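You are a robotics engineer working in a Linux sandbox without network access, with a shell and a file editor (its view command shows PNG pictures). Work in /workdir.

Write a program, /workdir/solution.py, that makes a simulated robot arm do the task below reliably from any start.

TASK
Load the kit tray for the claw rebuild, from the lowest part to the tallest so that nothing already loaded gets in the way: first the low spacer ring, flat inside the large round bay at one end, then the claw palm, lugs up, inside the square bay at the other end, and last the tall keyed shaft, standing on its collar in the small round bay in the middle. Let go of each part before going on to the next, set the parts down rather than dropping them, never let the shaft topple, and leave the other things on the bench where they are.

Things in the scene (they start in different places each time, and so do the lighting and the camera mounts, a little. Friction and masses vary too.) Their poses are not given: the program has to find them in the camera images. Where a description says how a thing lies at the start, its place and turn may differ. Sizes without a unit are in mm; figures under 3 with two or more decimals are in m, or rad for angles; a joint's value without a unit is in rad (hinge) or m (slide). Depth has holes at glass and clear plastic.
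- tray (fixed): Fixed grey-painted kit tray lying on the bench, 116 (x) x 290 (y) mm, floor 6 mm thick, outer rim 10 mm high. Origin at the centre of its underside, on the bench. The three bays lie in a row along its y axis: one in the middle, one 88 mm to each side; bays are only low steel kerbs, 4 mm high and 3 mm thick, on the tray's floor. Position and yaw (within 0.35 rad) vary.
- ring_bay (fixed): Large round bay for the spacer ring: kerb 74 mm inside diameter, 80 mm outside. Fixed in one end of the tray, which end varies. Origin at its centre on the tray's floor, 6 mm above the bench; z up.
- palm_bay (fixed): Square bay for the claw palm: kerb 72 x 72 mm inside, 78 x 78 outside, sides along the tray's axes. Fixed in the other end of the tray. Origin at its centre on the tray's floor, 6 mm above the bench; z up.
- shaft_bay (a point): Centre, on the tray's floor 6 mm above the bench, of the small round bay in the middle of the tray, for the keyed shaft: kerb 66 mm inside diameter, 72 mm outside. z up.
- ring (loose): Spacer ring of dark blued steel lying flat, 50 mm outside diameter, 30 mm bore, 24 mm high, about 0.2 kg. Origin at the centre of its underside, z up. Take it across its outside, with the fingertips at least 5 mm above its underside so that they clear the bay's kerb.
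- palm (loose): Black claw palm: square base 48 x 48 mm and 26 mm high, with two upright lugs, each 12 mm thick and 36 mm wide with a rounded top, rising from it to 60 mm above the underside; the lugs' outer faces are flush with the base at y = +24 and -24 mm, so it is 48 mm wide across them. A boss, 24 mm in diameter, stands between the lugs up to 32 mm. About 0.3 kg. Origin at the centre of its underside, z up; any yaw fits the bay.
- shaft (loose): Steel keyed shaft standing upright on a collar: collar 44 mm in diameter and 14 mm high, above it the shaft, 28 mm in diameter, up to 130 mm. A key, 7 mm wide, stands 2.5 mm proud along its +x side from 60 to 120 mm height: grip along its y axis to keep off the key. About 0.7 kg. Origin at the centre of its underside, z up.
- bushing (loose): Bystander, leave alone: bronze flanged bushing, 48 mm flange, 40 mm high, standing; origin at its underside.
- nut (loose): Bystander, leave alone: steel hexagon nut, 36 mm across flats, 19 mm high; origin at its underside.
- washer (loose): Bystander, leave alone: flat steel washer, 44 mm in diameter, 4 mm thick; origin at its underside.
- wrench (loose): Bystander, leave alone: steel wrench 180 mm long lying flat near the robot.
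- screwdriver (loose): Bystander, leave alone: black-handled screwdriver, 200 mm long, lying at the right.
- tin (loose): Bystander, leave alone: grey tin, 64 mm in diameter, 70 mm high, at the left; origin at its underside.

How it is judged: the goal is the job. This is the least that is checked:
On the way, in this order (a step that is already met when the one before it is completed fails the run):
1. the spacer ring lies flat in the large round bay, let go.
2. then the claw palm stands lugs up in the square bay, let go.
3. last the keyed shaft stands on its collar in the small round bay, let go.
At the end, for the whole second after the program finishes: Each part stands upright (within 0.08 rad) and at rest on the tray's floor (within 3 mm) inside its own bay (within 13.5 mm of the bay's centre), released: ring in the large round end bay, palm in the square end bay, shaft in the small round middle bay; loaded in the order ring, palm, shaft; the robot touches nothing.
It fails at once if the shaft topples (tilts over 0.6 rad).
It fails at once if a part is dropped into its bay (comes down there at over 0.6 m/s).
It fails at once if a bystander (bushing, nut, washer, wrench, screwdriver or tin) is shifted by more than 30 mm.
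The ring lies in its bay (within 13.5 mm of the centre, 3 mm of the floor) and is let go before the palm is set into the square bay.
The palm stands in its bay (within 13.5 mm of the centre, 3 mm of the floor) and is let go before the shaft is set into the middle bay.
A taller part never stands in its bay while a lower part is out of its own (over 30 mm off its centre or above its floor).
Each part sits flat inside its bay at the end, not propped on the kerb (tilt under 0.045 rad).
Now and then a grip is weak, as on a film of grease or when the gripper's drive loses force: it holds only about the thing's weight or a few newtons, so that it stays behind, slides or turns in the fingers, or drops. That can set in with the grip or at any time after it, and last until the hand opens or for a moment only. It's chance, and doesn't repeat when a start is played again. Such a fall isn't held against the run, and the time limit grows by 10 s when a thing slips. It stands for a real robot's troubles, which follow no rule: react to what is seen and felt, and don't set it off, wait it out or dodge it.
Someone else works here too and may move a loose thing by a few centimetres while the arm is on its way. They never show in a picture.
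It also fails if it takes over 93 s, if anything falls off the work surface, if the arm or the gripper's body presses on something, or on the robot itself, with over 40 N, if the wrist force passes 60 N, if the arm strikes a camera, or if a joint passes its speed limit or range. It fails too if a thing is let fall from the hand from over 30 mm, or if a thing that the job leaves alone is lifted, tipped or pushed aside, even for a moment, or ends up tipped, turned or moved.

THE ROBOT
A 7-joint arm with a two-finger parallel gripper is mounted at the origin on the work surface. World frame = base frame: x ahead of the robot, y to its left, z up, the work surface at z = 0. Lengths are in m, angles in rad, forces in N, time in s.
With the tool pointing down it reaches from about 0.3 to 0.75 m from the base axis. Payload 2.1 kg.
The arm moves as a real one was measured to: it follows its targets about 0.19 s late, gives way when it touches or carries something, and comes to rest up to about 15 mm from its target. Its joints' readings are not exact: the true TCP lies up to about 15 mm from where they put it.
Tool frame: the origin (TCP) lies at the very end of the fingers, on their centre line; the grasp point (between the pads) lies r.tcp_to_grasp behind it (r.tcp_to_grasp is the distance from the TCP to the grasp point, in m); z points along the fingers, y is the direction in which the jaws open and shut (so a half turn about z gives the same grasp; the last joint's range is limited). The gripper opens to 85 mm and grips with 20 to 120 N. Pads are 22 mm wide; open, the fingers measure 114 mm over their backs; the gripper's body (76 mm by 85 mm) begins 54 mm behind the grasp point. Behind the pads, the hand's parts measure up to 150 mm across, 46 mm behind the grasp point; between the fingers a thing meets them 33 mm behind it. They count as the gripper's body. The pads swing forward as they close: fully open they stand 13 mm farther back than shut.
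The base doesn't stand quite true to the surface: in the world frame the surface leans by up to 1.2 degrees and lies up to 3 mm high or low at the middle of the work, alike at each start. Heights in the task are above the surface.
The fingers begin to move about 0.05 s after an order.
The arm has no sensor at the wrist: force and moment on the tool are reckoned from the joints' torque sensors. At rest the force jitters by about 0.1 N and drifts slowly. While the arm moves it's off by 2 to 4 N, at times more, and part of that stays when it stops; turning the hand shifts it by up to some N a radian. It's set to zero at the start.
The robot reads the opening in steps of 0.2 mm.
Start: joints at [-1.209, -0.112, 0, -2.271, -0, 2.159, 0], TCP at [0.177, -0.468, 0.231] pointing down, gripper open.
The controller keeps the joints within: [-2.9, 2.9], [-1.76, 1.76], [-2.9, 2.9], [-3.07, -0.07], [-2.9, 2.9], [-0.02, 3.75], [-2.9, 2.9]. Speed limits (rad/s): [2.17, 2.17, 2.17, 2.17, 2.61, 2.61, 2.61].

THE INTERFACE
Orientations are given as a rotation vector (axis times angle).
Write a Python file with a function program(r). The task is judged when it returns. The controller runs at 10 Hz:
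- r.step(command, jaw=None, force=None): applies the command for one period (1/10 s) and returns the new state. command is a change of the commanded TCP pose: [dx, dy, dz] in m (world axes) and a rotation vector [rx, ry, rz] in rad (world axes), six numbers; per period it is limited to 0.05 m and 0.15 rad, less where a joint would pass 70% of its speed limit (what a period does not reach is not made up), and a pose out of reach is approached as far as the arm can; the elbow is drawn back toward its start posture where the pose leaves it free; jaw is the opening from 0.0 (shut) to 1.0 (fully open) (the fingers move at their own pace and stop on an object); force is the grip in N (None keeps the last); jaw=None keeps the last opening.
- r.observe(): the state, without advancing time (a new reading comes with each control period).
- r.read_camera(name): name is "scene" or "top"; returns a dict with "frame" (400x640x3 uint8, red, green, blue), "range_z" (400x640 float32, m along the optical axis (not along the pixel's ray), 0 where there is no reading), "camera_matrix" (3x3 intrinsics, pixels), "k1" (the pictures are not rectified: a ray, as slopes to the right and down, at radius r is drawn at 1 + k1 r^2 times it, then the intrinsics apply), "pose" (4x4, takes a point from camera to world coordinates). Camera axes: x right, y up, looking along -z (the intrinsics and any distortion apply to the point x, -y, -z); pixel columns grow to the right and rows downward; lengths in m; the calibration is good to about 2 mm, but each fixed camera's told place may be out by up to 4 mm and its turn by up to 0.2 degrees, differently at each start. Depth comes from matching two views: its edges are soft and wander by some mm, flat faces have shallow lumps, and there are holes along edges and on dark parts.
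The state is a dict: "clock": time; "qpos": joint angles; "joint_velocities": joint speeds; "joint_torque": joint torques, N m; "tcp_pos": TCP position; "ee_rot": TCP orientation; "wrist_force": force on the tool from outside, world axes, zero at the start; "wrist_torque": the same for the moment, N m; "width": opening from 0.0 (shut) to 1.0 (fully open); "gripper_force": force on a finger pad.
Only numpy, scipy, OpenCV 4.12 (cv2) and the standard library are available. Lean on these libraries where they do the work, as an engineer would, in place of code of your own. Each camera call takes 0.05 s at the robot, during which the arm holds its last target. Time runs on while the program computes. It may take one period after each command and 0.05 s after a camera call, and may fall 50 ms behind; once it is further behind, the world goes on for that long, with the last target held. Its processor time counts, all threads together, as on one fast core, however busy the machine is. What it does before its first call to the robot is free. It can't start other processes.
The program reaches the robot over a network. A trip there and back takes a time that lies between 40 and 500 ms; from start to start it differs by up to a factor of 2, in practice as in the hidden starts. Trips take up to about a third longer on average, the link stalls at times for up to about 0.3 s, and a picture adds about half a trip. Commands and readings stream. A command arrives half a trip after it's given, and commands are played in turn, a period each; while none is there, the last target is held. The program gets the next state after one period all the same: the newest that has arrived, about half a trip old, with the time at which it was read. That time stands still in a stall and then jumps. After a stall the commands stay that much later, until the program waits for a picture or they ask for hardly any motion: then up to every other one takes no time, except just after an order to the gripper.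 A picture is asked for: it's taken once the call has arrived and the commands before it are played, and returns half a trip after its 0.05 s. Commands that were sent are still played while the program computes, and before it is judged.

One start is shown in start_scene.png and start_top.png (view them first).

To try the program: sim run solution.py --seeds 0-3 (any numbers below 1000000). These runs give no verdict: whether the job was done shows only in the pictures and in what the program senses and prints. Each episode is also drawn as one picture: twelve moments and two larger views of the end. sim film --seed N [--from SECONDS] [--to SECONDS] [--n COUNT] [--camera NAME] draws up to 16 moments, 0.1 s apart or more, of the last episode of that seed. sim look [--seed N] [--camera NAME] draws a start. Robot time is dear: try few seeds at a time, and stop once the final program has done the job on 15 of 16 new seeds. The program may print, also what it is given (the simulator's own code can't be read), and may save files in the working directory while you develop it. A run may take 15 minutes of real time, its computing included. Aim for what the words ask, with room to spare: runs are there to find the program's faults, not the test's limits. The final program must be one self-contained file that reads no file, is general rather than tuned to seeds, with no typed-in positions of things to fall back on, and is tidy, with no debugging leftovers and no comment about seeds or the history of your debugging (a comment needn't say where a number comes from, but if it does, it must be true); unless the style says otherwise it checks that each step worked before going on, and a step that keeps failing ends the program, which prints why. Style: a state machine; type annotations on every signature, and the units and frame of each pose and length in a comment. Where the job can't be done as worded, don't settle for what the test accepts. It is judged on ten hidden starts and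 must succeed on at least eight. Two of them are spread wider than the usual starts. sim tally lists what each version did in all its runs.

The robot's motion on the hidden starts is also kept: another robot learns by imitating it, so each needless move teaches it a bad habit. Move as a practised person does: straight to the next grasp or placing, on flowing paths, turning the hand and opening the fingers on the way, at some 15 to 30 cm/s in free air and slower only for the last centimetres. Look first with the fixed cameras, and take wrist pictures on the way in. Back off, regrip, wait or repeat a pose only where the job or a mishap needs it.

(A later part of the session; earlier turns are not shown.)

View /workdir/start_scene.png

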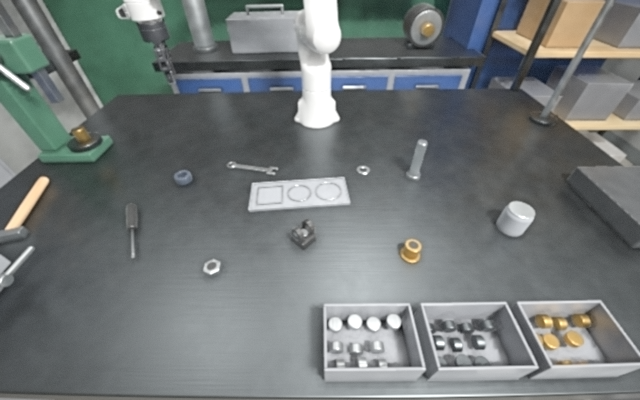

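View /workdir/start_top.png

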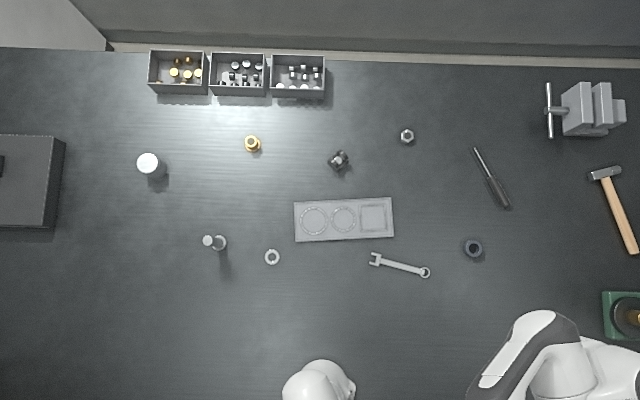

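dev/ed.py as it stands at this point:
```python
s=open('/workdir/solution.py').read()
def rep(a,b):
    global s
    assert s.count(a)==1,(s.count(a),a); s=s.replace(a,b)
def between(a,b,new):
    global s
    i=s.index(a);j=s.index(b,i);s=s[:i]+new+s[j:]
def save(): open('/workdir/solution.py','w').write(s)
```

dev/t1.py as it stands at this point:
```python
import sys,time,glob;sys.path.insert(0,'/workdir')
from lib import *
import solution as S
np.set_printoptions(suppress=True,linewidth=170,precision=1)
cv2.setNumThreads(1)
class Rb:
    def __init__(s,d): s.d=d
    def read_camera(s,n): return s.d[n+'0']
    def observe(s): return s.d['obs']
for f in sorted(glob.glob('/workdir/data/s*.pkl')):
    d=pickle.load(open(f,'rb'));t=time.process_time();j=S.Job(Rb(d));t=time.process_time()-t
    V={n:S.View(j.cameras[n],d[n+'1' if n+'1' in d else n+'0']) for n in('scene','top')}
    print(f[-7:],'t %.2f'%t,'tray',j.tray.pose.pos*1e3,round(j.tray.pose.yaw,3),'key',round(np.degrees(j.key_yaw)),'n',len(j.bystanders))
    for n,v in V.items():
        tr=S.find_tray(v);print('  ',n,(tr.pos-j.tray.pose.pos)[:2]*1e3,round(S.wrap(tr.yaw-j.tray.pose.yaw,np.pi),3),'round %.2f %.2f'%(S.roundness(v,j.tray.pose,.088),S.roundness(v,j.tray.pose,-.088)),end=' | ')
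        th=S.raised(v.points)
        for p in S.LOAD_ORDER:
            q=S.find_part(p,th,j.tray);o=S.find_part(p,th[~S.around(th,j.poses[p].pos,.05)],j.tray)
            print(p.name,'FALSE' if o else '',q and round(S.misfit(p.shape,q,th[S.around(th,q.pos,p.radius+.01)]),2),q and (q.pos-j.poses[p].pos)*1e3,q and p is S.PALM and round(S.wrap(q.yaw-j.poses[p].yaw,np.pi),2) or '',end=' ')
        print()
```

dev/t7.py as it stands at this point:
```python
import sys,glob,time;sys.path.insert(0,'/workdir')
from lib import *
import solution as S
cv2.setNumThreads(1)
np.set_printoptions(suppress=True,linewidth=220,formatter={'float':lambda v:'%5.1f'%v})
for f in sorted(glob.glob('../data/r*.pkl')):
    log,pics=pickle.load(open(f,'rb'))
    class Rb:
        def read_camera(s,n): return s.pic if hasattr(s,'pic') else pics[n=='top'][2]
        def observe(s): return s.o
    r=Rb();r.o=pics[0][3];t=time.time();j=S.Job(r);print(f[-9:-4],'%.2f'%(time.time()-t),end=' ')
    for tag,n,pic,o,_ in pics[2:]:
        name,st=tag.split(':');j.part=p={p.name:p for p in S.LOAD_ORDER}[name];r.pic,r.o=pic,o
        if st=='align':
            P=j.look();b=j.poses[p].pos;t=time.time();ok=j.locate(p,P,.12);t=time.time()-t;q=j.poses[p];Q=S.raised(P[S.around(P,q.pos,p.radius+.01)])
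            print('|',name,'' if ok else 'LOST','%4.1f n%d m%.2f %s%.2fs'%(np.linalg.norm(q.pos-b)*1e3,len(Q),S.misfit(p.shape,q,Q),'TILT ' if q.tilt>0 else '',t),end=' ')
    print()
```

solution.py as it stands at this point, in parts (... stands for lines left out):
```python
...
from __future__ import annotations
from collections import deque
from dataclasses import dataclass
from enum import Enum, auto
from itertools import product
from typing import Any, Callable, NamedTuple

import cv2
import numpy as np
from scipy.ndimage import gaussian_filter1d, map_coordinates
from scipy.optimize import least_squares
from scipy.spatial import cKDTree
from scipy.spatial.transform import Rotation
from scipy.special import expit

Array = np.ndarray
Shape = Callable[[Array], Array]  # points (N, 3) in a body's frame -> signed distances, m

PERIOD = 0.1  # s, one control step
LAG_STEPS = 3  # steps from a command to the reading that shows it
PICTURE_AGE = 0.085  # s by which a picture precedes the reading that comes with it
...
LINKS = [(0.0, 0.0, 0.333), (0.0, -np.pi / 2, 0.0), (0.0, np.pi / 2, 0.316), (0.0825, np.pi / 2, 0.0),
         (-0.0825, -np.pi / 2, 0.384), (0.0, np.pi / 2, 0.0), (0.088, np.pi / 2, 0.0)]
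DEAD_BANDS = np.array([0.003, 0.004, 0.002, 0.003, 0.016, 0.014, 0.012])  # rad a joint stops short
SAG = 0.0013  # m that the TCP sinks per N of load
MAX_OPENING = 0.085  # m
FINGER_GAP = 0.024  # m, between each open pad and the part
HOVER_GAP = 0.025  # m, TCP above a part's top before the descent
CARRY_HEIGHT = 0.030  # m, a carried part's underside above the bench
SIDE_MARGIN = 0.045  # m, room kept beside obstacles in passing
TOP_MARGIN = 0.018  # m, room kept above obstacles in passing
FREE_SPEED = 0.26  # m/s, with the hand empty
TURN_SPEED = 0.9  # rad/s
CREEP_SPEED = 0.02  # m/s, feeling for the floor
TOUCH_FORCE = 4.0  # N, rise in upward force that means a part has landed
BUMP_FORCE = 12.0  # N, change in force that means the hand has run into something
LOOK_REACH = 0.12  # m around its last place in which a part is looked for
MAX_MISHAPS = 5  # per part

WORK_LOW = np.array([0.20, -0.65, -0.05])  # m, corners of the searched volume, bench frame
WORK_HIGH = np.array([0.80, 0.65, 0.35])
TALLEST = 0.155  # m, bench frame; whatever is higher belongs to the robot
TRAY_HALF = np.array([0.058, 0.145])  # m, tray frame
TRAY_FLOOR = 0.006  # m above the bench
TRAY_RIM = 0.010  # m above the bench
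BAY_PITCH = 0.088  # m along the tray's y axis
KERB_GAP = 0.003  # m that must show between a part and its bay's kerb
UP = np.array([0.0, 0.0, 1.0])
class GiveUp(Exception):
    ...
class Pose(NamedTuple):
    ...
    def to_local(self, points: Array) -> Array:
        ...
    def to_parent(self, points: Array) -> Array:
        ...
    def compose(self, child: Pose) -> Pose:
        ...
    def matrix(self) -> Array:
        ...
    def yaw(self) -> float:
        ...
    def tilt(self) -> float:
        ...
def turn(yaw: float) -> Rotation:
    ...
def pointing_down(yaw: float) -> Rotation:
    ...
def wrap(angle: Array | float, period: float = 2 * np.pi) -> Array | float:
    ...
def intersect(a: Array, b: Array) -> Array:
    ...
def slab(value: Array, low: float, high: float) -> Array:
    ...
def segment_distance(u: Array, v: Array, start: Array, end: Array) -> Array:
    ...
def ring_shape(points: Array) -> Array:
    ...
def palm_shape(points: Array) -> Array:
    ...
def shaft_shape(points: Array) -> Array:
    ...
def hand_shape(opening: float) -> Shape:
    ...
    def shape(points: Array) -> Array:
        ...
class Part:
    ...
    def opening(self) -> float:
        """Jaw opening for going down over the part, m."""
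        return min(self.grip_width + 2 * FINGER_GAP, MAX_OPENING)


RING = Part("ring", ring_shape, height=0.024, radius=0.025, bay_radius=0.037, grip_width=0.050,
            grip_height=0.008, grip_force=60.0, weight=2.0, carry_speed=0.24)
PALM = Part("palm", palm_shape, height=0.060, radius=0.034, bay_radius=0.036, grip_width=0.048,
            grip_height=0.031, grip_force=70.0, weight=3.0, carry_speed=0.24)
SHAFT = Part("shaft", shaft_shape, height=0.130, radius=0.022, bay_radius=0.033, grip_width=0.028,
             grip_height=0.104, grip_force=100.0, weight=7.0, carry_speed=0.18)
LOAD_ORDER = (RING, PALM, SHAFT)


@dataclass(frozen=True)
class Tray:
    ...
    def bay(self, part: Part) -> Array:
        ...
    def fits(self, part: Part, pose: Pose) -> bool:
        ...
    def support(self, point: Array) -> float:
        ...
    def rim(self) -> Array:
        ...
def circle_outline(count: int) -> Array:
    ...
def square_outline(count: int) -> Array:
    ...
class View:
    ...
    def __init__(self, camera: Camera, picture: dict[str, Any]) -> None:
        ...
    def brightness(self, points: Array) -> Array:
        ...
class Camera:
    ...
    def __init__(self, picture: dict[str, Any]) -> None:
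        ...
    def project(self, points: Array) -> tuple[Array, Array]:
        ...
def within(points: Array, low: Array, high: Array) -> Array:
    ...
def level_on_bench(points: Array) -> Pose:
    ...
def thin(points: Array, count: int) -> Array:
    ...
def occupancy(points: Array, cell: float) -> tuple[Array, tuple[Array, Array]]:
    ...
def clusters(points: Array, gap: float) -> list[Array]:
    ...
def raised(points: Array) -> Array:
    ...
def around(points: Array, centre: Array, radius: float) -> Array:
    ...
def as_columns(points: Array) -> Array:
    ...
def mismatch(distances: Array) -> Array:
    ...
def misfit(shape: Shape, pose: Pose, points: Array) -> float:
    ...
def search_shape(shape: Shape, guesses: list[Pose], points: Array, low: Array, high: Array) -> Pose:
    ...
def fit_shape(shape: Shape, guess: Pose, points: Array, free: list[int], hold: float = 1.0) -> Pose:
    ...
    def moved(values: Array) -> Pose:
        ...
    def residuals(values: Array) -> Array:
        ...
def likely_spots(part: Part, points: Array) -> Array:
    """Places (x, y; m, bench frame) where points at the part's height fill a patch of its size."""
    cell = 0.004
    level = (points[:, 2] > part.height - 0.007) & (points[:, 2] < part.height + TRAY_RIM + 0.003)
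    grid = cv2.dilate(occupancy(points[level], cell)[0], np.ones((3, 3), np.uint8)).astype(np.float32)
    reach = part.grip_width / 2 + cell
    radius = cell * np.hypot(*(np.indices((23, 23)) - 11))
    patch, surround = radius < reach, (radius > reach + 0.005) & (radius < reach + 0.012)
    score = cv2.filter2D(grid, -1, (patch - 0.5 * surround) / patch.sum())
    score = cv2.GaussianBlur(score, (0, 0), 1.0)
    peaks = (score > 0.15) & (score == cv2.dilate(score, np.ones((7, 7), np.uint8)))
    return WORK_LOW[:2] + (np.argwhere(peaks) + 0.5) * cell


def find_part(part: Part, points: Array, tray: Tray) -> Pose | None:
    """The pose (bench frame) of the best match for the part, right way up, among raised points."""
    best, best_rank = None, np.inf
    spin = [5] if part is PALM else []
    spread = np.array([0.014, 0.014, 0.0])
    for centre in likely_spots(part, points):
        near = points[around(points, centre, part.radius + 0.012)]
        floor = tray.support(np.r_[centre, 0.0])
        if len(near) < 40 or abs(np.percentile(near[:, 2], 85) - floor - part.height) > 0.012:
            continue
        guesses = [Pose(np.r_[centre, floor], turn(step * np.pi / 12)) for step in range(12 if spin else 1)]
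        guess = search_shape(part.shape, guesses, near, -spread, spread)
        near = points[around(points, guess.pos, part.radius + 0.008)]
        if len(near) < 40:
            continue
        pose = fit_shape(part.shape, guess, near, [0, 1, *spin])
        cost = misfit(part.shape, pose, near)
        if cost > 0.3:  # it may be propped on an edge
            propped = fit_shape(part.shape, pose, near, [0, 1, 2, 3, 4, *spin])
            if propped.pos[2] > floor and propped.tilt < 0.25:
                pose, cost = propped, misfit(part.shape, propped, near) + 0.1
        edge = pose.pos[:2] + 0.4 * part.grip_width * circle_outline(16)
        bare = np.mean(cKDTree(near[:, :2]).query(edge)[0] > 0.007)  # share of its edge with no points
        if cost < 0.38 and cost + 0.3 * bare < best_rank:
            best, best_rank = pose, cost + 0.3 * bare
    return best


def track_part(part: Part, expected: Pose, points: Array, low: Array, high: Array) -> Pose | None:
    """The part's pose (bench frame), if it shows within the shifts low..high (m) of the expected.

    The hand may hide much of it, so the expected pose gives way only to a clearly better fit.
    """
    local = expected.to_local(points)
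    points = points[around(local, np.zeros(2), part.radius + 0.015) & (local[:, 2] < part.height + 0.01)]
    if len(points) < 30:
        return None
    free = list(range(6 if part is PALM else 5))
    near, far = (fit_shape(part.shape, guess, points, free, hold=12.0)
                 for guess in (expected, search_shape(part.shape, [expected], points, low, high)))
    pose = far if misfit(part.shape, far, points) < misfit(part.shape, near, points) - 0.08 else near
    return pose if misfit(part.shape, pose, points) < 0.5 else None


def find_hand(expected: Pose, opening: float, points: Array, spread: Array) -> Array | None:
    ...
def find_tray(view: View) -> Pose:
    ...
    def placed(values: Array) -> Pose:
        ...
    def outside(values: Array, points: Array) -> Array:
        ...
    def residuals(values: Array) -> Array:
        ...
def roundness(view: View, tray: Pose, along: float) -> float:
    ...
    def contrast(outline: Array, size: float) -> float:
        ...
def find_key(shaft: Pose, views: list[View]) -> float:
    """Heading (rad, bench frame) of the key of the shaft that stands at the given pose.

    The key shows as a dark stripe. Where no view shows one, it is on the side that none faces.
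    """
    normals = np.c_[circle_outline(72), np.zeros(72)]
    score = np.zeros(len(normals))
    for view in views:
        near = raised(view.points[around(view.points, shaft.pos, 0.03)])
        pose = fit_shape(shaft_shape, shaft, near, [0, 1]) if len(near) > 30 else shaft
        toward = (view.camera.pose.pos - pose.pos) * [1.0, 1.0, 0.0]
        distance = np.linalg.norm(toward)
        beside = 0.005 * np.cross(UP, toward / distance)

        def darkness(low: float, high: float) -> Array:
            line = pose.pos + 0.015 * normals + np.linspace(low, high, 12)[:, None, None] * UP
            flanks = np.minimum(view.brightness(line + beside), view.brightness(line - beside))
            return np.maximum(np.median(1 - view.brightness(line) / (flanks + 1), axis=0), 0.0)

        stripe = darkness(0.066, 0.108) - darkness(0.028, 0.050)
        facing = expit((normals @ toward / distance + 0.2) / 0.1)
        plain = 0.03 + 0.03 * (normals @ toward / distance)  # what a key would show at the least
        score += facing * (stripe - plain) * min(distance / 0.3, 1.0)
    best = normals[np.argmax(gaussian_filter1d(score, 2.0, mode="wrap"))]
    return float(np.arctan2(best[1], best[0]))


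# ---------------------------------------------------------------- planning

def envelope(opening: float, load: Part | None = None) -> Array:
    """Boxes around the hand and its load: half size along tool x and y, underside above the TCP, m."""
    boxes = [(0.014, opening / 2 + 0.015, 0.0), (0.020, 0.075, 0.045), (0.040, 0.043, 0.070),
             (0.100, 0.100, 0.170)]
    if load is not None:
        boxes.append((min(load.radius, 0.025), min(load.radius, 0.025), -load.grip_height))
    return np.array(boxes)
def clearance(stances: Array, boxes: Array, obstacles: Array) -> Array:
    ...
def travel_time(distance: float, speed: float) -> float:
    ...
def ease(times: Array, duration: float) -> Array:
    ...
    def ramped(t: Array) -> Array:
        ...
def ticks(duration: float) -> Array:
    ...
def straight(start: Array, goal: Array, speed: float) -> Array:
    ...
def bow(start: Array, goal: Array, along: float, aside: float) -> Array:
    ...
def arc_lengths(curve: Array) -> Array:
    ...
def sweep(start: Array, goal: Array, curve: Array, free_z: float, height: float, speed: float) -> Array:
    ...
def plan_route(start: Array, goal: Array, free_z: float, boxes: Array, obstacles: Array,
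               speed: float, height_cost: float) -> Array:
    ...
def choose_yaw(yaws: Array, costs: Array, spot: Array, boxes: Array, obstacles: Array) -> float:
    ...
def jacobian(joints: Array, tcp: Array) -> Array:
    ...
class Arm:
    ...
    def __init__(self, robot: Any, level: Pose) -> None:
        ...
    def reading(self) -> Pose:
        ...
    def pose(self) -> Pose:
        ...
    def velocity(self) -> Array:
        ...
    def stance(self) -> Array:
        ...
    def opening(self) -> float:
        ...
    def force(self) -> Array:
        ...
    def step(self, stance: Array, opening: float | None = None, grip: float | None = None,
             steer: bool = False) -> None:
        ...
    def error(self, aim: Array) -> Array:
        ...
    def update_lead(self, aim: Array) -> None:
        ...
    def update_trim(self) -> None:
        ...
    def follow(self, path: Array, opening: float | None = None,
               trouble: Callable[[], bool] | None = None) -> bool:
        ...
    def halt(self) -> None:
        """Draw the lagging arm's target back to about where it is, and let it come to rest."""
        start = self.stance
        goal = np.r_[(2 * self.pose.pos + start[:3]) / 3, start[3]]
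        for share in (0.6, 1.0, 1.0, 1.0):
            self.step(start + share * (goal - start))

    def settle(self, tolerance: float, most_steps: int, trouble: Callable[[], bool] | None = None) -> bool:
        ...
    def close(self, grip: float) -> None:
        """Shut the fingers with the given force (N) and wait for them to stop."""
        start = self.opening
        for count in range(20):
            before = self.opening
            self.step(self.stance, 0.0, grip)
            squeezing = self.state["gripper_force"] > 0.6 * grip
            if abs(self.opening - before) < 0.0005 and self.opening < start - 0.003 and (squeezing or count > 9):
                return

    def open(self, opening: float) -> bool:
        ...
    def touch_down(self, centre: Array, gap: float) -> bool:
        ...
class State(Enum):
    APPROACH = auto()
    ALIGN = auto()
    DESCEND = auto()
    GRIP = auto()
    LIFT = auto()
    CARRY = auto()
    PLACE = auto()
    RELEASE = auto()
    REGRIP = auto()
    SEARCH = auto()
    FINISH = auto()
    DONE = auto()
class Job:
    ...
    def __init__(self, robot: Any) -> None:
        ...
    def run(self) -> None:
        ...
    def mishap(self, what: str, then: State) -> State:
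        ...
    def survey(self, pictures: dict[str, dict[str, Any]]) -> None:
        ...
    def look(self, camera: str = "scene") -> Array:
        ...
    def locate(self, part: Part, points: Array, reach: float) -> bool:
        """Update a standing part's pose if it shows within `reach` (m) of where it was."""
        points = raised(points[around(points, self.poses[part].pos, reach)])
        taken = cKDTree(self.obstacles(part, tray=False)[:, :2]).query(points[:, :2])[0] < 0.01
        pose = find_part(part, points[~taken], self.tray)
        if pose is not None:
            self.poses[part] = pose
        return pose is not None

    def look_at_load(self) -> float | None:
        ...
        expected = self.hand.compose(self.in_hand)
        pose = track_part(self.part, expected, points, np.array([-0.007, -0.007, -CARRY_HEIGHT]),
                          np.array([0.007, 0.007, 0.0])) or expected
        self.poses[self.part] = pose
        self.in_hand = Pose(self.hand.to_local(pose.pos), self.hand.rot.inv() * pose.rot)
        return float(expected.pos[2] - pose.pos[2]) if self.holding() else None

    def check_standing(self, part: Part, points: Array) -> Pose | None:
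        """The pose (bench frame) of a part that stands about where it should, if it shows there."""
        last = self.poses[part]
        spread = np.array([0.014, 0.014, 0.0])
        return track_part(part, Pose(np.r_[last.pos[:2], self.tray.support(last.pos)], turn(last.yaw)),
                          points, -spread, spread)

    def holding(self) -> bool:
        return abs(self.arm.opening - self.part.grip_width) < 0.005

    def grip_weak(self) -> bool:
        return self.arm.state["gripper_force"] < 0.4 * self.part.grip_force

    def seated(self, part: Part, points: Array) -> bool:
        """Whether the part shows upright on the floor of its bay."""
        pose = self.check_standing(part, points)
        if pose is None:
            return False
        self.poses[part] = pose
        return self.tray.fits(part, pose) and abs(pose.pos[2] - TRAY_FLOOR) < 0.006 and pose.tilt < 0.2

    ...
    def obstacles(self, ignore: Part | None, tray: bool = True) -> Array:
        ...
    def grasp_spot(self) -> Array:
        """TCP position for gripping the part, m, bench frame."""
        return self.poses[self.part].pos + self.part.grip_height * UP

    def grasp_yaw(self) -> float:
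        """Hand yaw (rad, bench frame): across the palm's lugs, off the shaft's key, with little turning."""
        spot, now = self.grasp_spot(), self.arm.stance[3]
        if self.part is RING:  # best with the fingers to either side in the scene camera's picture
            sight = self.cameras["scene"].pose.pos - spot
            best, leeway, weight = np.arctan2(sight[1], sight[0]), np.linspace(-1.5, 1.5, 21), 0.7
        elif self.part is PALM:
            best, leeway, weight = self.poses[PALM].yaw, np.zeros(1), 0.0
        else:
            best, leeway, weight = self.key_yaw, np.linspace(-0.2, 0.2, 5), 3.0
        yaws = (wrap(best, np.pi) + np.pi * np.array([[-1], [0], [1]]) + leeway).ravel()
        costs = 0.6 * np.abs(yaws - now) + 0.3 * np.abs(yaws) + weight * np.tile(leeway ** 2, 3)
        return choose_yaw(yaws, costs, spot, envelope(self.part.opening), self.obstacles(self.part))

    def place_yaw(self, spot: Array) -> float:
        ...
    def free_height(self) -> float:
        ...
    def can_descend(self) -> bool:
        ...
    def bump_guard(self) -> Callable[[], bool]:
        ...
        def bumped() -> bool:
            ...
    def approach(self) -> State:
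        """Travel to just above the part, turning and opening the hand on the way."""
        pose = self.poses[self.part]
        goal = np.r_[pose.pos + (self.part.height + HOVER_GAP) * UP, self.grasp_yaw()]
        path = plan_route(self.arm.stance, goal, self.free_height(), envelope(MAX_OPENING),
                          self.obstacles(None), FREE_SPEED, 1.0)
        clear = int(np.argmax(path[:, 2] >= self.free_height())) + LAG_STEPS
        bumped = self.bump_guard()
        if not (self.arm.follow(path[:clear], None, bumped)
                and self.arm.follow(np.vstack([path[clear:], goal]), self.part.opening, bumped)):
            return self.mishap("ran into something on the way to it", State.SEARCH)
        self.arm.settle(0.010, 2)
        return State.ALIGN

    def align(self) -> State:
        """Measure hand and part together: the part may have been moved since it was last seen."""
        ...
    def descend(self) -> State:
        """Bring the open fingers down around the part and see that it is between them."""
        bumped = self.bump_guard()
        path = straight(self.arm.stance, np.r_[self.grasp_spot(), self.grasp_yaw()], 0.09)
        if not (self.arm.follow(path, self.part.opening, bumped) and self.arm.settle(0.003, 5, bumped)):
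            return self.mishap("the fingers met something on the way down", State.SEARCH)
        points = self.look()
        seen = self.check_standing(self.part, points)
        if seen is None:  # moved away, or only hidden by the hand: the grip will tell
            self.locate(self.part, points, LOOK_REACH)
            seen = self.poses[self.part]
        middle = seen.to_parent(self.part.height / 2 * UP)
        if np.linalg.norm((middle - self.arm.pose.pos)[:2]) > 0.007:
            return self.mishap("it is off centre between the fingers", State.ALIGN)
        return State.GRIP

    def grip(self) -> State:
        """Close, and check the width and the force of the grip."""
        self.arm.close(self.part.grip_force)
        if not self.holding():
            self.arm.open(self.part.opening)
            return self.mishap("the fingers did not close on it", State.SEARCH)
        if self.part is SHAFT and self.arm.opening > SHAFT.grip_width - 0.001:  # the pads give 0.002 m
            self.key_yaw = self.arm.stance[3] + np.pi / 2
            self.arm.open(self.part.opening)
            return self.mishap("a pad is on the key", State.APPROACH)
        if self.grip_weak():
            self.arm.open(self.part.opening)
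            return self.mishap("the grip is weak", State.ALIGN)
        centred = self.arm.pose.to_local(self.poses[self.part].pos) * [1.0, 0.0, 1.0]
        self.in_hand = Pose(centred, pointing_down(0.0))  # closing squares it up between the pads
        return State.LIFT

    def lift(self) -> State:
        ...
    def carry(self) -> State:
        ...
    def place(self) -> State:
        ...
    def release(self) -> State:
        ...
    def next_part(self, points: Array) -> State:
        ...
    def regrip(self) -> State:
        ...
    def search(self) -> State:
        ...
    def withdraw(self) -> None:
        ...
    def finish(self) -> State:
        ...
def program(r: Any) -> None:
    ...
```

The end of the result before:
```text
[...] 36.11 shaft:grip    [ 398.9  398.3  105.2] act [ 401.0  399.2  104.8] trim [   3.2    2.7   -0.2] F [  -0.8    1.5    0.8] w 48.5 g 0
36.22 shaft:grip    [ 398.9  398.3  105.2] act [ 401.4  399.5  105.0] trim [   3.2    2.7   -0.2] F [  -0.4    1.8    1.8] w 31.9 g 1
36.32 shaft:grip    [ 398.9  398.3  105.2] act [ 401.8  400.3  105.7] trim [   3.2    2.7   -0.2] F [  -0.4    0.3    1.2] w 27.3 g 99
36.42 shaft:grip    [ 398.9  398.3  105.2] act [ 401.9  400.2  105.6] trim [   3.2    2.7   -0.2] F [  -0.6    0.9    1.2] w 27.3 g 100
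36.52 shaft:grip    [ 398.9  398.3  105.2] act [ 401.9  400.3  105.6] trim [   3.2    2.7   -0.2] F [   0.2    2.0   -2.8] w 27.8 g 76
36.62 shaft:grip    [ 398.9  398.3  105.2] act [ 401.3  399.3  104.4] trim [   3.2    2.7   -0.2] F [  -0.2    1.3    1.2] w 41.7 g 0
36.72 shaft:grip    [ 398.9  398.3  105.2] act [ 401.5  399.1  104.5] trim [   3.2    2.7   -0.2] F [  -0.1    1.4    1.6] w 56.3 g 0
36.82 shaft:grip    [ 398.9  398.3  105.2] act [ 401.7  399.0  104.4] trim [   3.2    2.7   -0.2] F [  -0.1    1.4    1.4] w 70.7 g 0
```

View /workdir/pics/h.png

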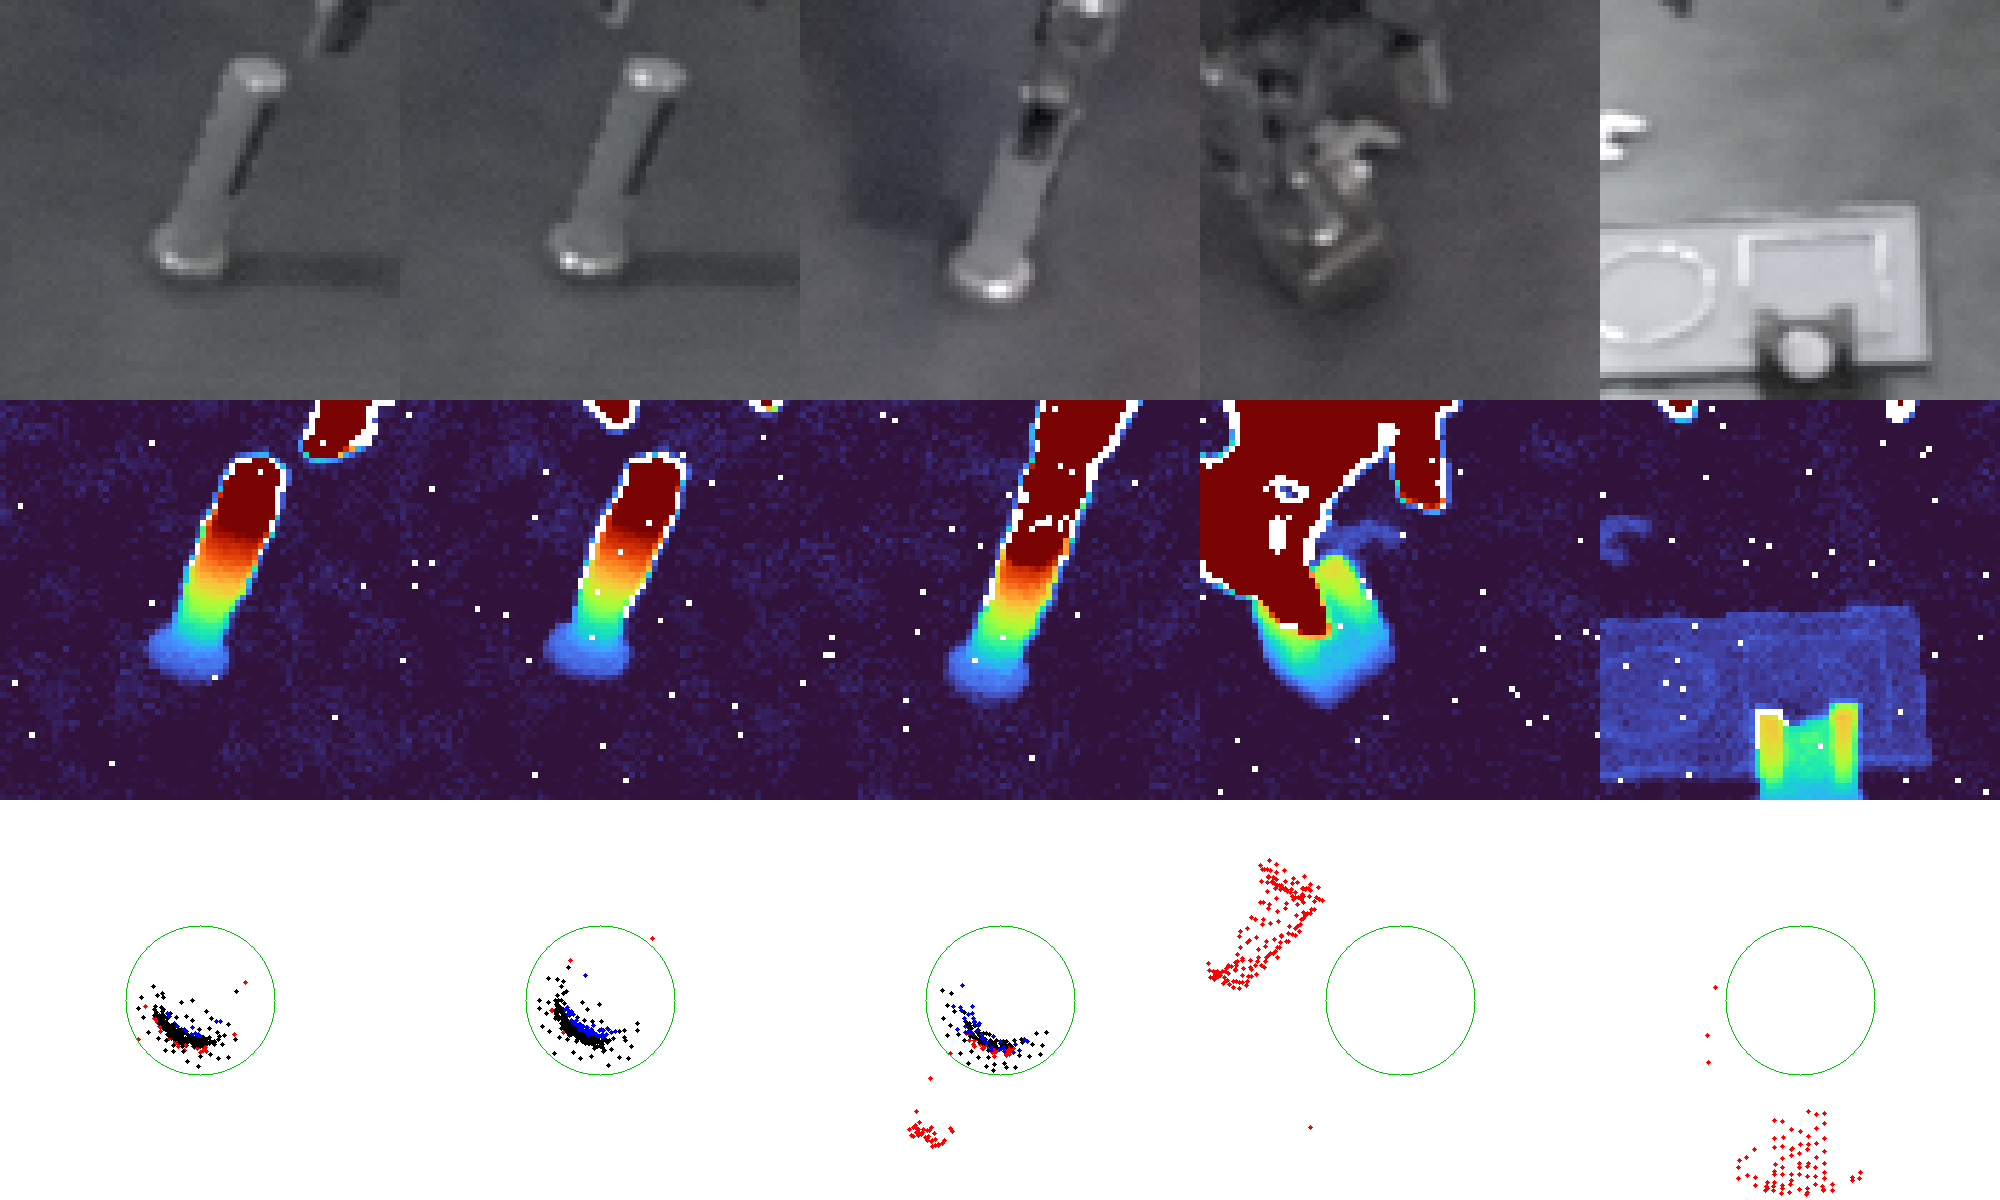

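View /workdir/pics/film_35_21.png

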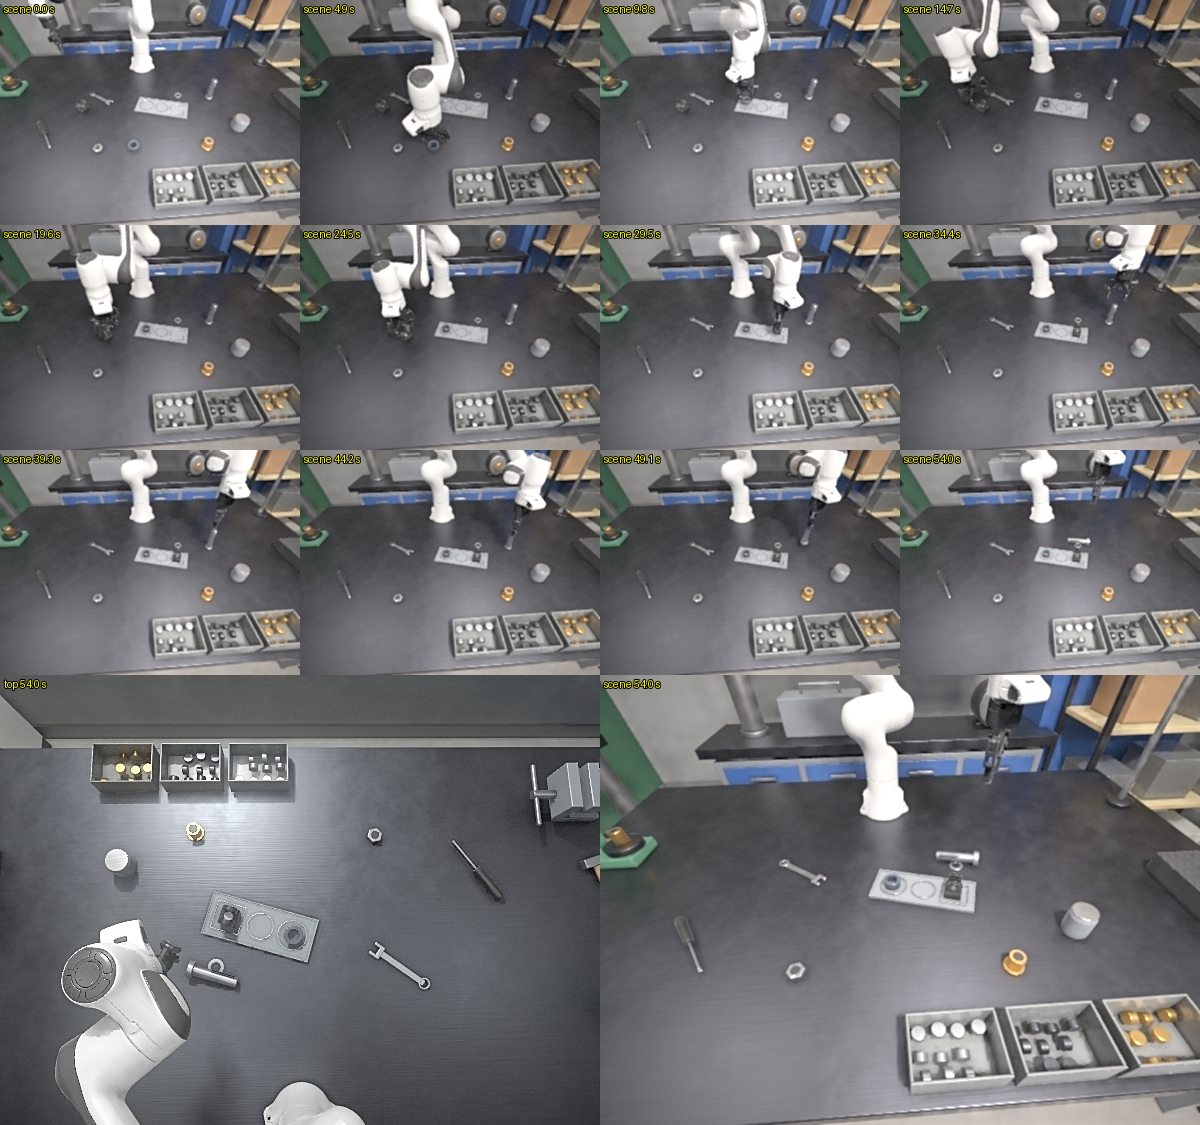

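```bash
cd /workdir/dev; python3 - <<'E'
from ed import *
rep('''    """Places (x, y; m, bench frame) where points at the part's height fill a patch of its size."""''','''    """Places (x, y; m, bench frame) where points as high as the part's upper third form a patch."""''')
rep("(points[:, 2] > part.height - 0.007) & (points[:, 2] < part.height + TRAY_RIM + 0.003)","(points[:, 2] > 0.7 * part.height) & (points[:, 2] < part.height + TRAY_RIM + 0.003)")
between('def find_part(','def track_part(','''def fit_propped(part: Part, upright: Pose, points: Array) -> Pose:
    """The pose (bench frame) of a part that leans on an edge, given its best upright fit."""
    middle = part.height / 2 * UP
    leans = Rotation.from_rotvec(np.c_[0.25 * circle_outline(8), np.zeros(8)])
    guesses = [Pose(upright.pos + middle - lean.apply(middle), lean * upright.rot) for lean in leans]
    guess = search_shape(part.shape, [upright, *guesses], points, np.array([-0.007, -0.007, -0.004]),
                         np.array([0.007, 0.007, TRAY_RIM]))
    return fit_shape(part.shape, guess, points, part.freedoms)


def find_part(part: Part, points: Array, tray: Tray, last: Pose | None = None) -> Pose | None:
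    """The pose (bench frame) of the best match for the part, right way up, among raised points.

    A part that has a `last` pose is looked for there too, and may have come to lean on an edge.
    """
    best, best_rank = None, np.inf
    spread = np.array([0.014, 0.014, 0.0])
    yaws = np.arange(12 if part is PALM else 1) * np.pi / 12
    spots = list(likely_spots(part, points))
    if last is not None and all(np.linalg.norm(spot - last.pos[:2]) > 0.012 for spot in spots):
        spots.append(last.pos[:2])
    for spot in spots:
        near = points[around(points, spot, part.radius + 0.012)]
        floor = tray.support(np.r_[spot, 0.0])
        if len(near) < 40 or not 0.5 * part.height < np.percentile(near[:, 2], 85) - floor < part.height + 0.012:
            continue
        guesses = [Pose(np.r_[spot, floor], turn(yaw)) for yaw in yaws]
        guess = search_shape(part.shape, guesses, near, -spread, spread)
        near = points[around(points, guess.pos, part.radius + 0.008)]
        if len(near) < 40:
            continue
        pose = fit_shape(part.shape, guess, near, [0, 1, 5] if part is PALM else [0, 1])
        cost = misfit(part.shape, pose, near)
        if last is not None and cost > 0.27:
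            propped = fit_propped(part, pose, near)
            propped_cost = misfit(part.shape, propped, near) + 0.1
            if propped_cost < cost and propped.pos[2] > 0.0 and propped.tilt < 0.5:
                pose, cost = propped, propped_cost
        edge = pose.pos[:2] + 0.4 * part.grip_width * circle_outline(16)
        bare = np.mean(cKDTree(near[:, :2]).query(edge)[0] > 0.007)  # share of its edge with no points
        if cost < 0.38 and cost + 0.3 * bare < best_rank:
            best, best_rank = pose, cost + 0.3 * bare
    return best


''')
rep('''    free = list(range(6 if part is PALM else 5))
    near, far = (fit_shape(part.shape, guess, points, free, hold=12.0)''','''    near, far = (fit_shape(part.shape, guess, points, part.freedoms, hold=12.0)''')
rep('''MAX_OPENING)


RING''','''MAX_OPENING)

    @property
    def freedoms(self) -> list[int]:
        """Which shifts (0-2) and turns (3-5) change how it looks; only the palm shows its yaw."""
        return list(range(6 if self is PALM else 5))

    def pinch_point(self, pose: Pose) -> Array:
        """Middle of the stretch of its axis that the pads cover, m, in the pose's parent frame."""
        return pose.to_parent((self.grip_height + self.height) / 2 * UP)


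RING''')
rep("pose = find_part(part, points[~taken], self.tray)","pose = find_part(part, points[~taken], self.tray, self.poses[part])")
between('    def check_standing(','    def holding(','')
rep('''        pose = self.check_standing(part, points)
''','''        last = self.poses[part]
        upright = Pose(np.r_[last.pos[:2], self.tray.support(last.pos)], turn(last.yaw))
        pose = track_part(part, upright, points, -NUDGE, NUDGE)
''')
rep("seen = self.check_standing(self.part, points)","seen = track_part(self.part, self.poses[self.part], points, -NUDGE, NUDGE)")
rep("MAX_MISHAPS =","NUDGE = np.array([0.014, 0.014, 0.0])  # m, bench axes: a standing part is fitted this far around\nMAX_MISHAPS =")
rep('''    spread = np.array([0.014, 0.014, 0.0])
''','');rep("guesses, near, -spread, spread)","guesses, near, -NUDGE, NUDGE)")
rep('''        middle = seen.to_parent(self.part.height / 2 * UP)
        if np.linalg.norm((middle - self.arm.pose.pos)[:2]) > 0.007:''','''        if np.linalg.norm((self.part.pinch_point(seen) - self.arm.pose.pos)[:2]) > 0.007:''')
rep('''        return self.poses[self.part].pos + self.part.grip_height * UP
''','''        pose = self.poses[self.part]
        return np.r_[self.part.pinch_point(pose)[:2], pose.pos[2] + self.part.grip_height]
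''')
rep('''        pose = self.poses[self.part]
        goal = np.r_[pose.pos + (self.part.height + HOVER_GAP) * UP, self.grasp_yaw()]
''','''        hover = self.part.height + HOVER_GAP - self.part.grip_height
        goal = np.r_[self.grasp_spot() + hover * UP, self.grasp_yaw()]
''')
between('        centred = self.arm','        return State.LIFT','''        # Closing centres the part between the pads, and leaves only its lean about their axis.
        hand, pose = self.arm.pose, self.poses[self.part]
        axis = hand.rot.inv().apply(pose.rot.apply(UP))
        lean = Rotation.from_rotvec([0.0, -np.arctan2(axis[0], -axis[2]), 0.0])
        self.in_hand = Pose(hand.to_local(pose.pos) * [1.0, 0.0, 1.0], lean * pointing_down(0.0))
''')
# key
rep('''    """Heading (rad, bench frame) of the key of the shaft that stands at the given pose.''','''    """Heading (rad, bench frame, up to a half turn) of the key of the shaft at the given pose.''')
between('    best = normals[np.argmax','\n\n# ---------------------------------------------------------------- planning','''    chance = softmax(gaussian_filter1d(score, 1.0, mode="wrap") / 0.02).reshape(2, -1).sum(axis=0)
    best = normals[np.argmax(gaussian_filter1d(chance, 6.0, mode="wrap"))]
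    return float(np.arctan2(best[1], best[0]))
''')
rep("import expit","import expit, softmax")
between("        if self.part is RING:  # best","        return choose_yaw(yaws",'''        if self.part is RING:  # best with the fingers to either side in the scene camera's picture
            sight = self.cameras["scene"].pose.pos - spot
            best, leeway = np.arctan2(sight[1], sight[0]), np.linspace(-1.5, 1.5, 21)
        else:
            best, leeway = self.poses[PALM].yaw if self.part is PALM else self.key_yaw, np.zeros(1)
        yaws = (wrap(best, np.pi) + np.pi * np.array([[-1], [0], [1]]) + leeway).ravel()
        costs = 0.6 * np.abs(yaws - now) + 0.3 * np.abs(yaws) + 0.7 * np.tile(leeway ** 2, 3)
''')
rep('''        goal = np.r_[(2 * self.pose.pos + start[:3]) / 3, start[3]]''','''        goal = np.r_[self.pose.pos + 0.15 * self.velocity, start[3]]''')
rep("Draw the lagging arm's target back to about where it is, and let it come to rest.","Move the lagging arm's target to about where it will coast to, and let it come to rest.")
rep('''            if abs(self.opening - before) < 0.0005 and self.opening < start - 0.003 and (squeezing or count > 9):''','''            stopped = abs(self.opening - before) < 0.0005 and self.opening < start - 0.003
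            if stopped and (squeezing or count > 9):''')
rep('''        if len(near) < 40 or not 0.5 * part.height < np.percentile(near[:, 2], 85) - floor < part.height + 0.012:''','''        height = np.percentile(near[:, 2], 85) - floor if len(near) >= 40 else 0.0
        if not 0.5 * part.height < height < part.height + 0.012:''')
save()
E
sed -i "s/if st=='align':/if st in('align','search') and n=='scene':/; s/ok=j.locate(p,P,.12)/ok=j.locate(p,P,.12 if st=='align' else np.inf)/; s/'TILT ' if q.tilt>0/'TILT%.2f '%q.tilt if q.tilt>0/; s/t),end=' ')/t),end=' ')/; s/print(f\[-9:-4\],/print(f[-9:-4],'key %.2f'%j.key_yaw,/" t7.py
python3 - <<'E'
s=open('t7.py').read()
s=s.replace("P=j.look();","j.poses[p]=S.Pose(*_[1][name]) if name!='ring' or st=='search' else j.poses[p];P=j.look();").replace("    print()","""    g=[l for l in log if l[0]=='shaft:grip'];print('off key by %.2f'%S.wrap(g[-1][1][3]-j.key_yaw,np.pi) if g else '')""")
open('t7.py','w').write(s)
E
python3 t7.py; python3 t1.py | grep -E "None|Error"
```

```text
46436 key 0.87 0.98 | ring   1.0 n208 m0.10 0.03s | ring   1.2 n200 m0.10 0.03s | ring   0.4 n218 m0.09 0.03s | palm   0.3 n320 m0.13 0.12s | shaft   0.5 n347 m0.16 0.04s off key by 0.01
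46777 key 0.00 0.51 | ring   1.3 n172 m0.10 0.02s | palm   0.5 n292 m0.10 0.05s | shaft   0.2 n405 m0.07 0.02s off key by 0.00
51689 key 0.52 0.46 | ring   1.0 n133 m0.11 0.02s | palm   0.8 n313 m0.12 0.05s | shaft   0.1 n256 m0.22 0.02s off key by -0.29
52874 key 2.09 0.67 | ring   0.7 n185 m0.14 0.03s | palm   1.4 n201 m0.14 0.07s | shaft   0.3 n313 m0.09 0.03s off key by -0.20
53421 key 2.36 0.68 | ring   1.6 n208 m0.11 0.03s | palm   0.7 n273 m0.11 0.06s | palm  77.3 n200 m0.11 0.05s | palm  78.0 n266 m0.12 0.06s | palm   0.2 n248 m0.11 0.05s | shaft   0.6 n260 m0.15 0.02s | shaft   0.8 n271 m0.13 0.02s | shaft  13.5 n147 m0.16 0.02s | shaft  13.3 n255 m0.13 0.03s | shaft LOST  0.0 n83 m0.98 TILT0.01 0.01s | shaft LOST  0.0 n66 m0.98 TILT0.01 0.01s off key by -1.31
53581 key 1.92 0.54 | ring   1.4 n130 m0.14 0.02s | palm   2.0 n222 m0.11 0.06s | shaft   0.2 n419 m0.08 0.02s off key by 0.10
54289 key 3.05 0.54 | ring   1.8 n131 m0.13 0.03s | palm   0.5 n374 m0.09 0.05s | shaft   0.3 n355 m0.11 0.02s off key by 0.00
54858 key 2.97 0.50 | ring   0.1 n158 m0.16 0.02s | palm   0.9 n357 m0.15 0.07s | shaft   0.1 n354 m0.11 0.02s off key by -0.01
57053 key 1.83 0.73 | ring   0.7 n158 m0.14 0.03s | palm   0.3 n376 m0.07 0.08s | shaft   0.3 n310 m0.11 0.04s off key by 0.15
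58559 key 2.71 0.74 | ring   0.5 n131 m0.16 0.04s | palm   0.9 n293 m0.12 0.10s | shaft   0.5 n324 m0.11 0.04s off key by 0.10
60432 key 2.18 0.68 | ring  21.9 n135 m0.11 0.05s | palm   0.3 n348 m0.09 0.07s | shaft   0.4 n260 m0.16 0.04s off key by 0.10
63601 key 1.22 0.67 | ring   1.6 n200 m0.10 0.03s | palm   0.2 n341 m0.10 0.07s | shaft   0.9 n325 m0.14 0.03s off key by 0.10
63892 key 0.26 0.75 | ring  34.2 n153 m0.11 0.07s | palm   0.5 n335 m0.09 0.13s | shaft   0.4 n294 m0.16 0.03s off key by -0.00
64330 key 2.27 0.61 | ring  28.1 n83 m0.21 0.04s | palm   0.5 n375 m0.09 0.06s | palm  59.7 n230 m0.11 TILT0.32 0.32s | palm  58.8 n216 m0.11 TILT0.32 0.16s 
67984 key 1.48 0.70 | ring   0.2 n153 m0.11 0.03s | palm   0.7 n347 m0.10 0.08s | shaft   0.3 n399 m0.08 0.03s off key by 0.10
70201 key 0.26 0.73 | ring  25.0 n166 m0.10 0.05s | ring   0.4 n170 m0.08 0.05s | palm   0.6 n361 m0.12 0.06s | shaft   0.8 n308 m0.10 0.05s off key by -0.00
71019 key 2.44 0.87 | ring   0.2 n161 m0.08 0.04s | palm   0.3 n355 m0.10 0.07s | shaft   0.3 n348 m0.09 0.03s off key by 0.10
71626 key 0.26 0.78 | ring  18.1 n150 m0.11 0.04s | ring   0.4 n145 m0.12 0.04s | palm   0.2 n309 m0.11 0.20s | shaft   0.2 n264 m0.16 0.03s off key by -0.20
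75377 key 3.05 0.69 | ring  19.5 n133 m0.10 0.05s | palm   0.2 n275 m0.13 0.06s | shaft   0.6 n209 m0.17 0.03s off key by 0.00
76805 key 2.97 0.89 | ring  31.7 n94 m0.21 0.08s | palm   0.3 n169 m0.15 0.07s | shaft   0.6 n311 m0.16 0.03s off key by 0.00
80835 key 0.26 0.72 | ring   0.8 n93 m0.19 0.02s | ring  73.5 n103 m0.18 0.03s | ring   0.3 n96 m0.14 0.02s | palm   0.3 n356 m0.10 0.05s | palm  16.6 n355 m0.10 0.06s | shaft   0.2 n255 m0.14 0.03s | shaft   0.6 n261 m0.13 0.03s | shaft   0.4 n264 m0.12 0.03s | shaft   1.1 n251 m0.15 0.03s | shaft   1.5 n246 m0.15 0.03s | shaft   1.4 n276 m0.16 0.03s off key by -1.55
83808 key 2.88 0.67 | ring  14.7 n103 m0.16 0.03s | palm   0.7 n295 m0.11 0.06s | shaft   0.5 n493 m0.11 0.03s off key by -0.10
```

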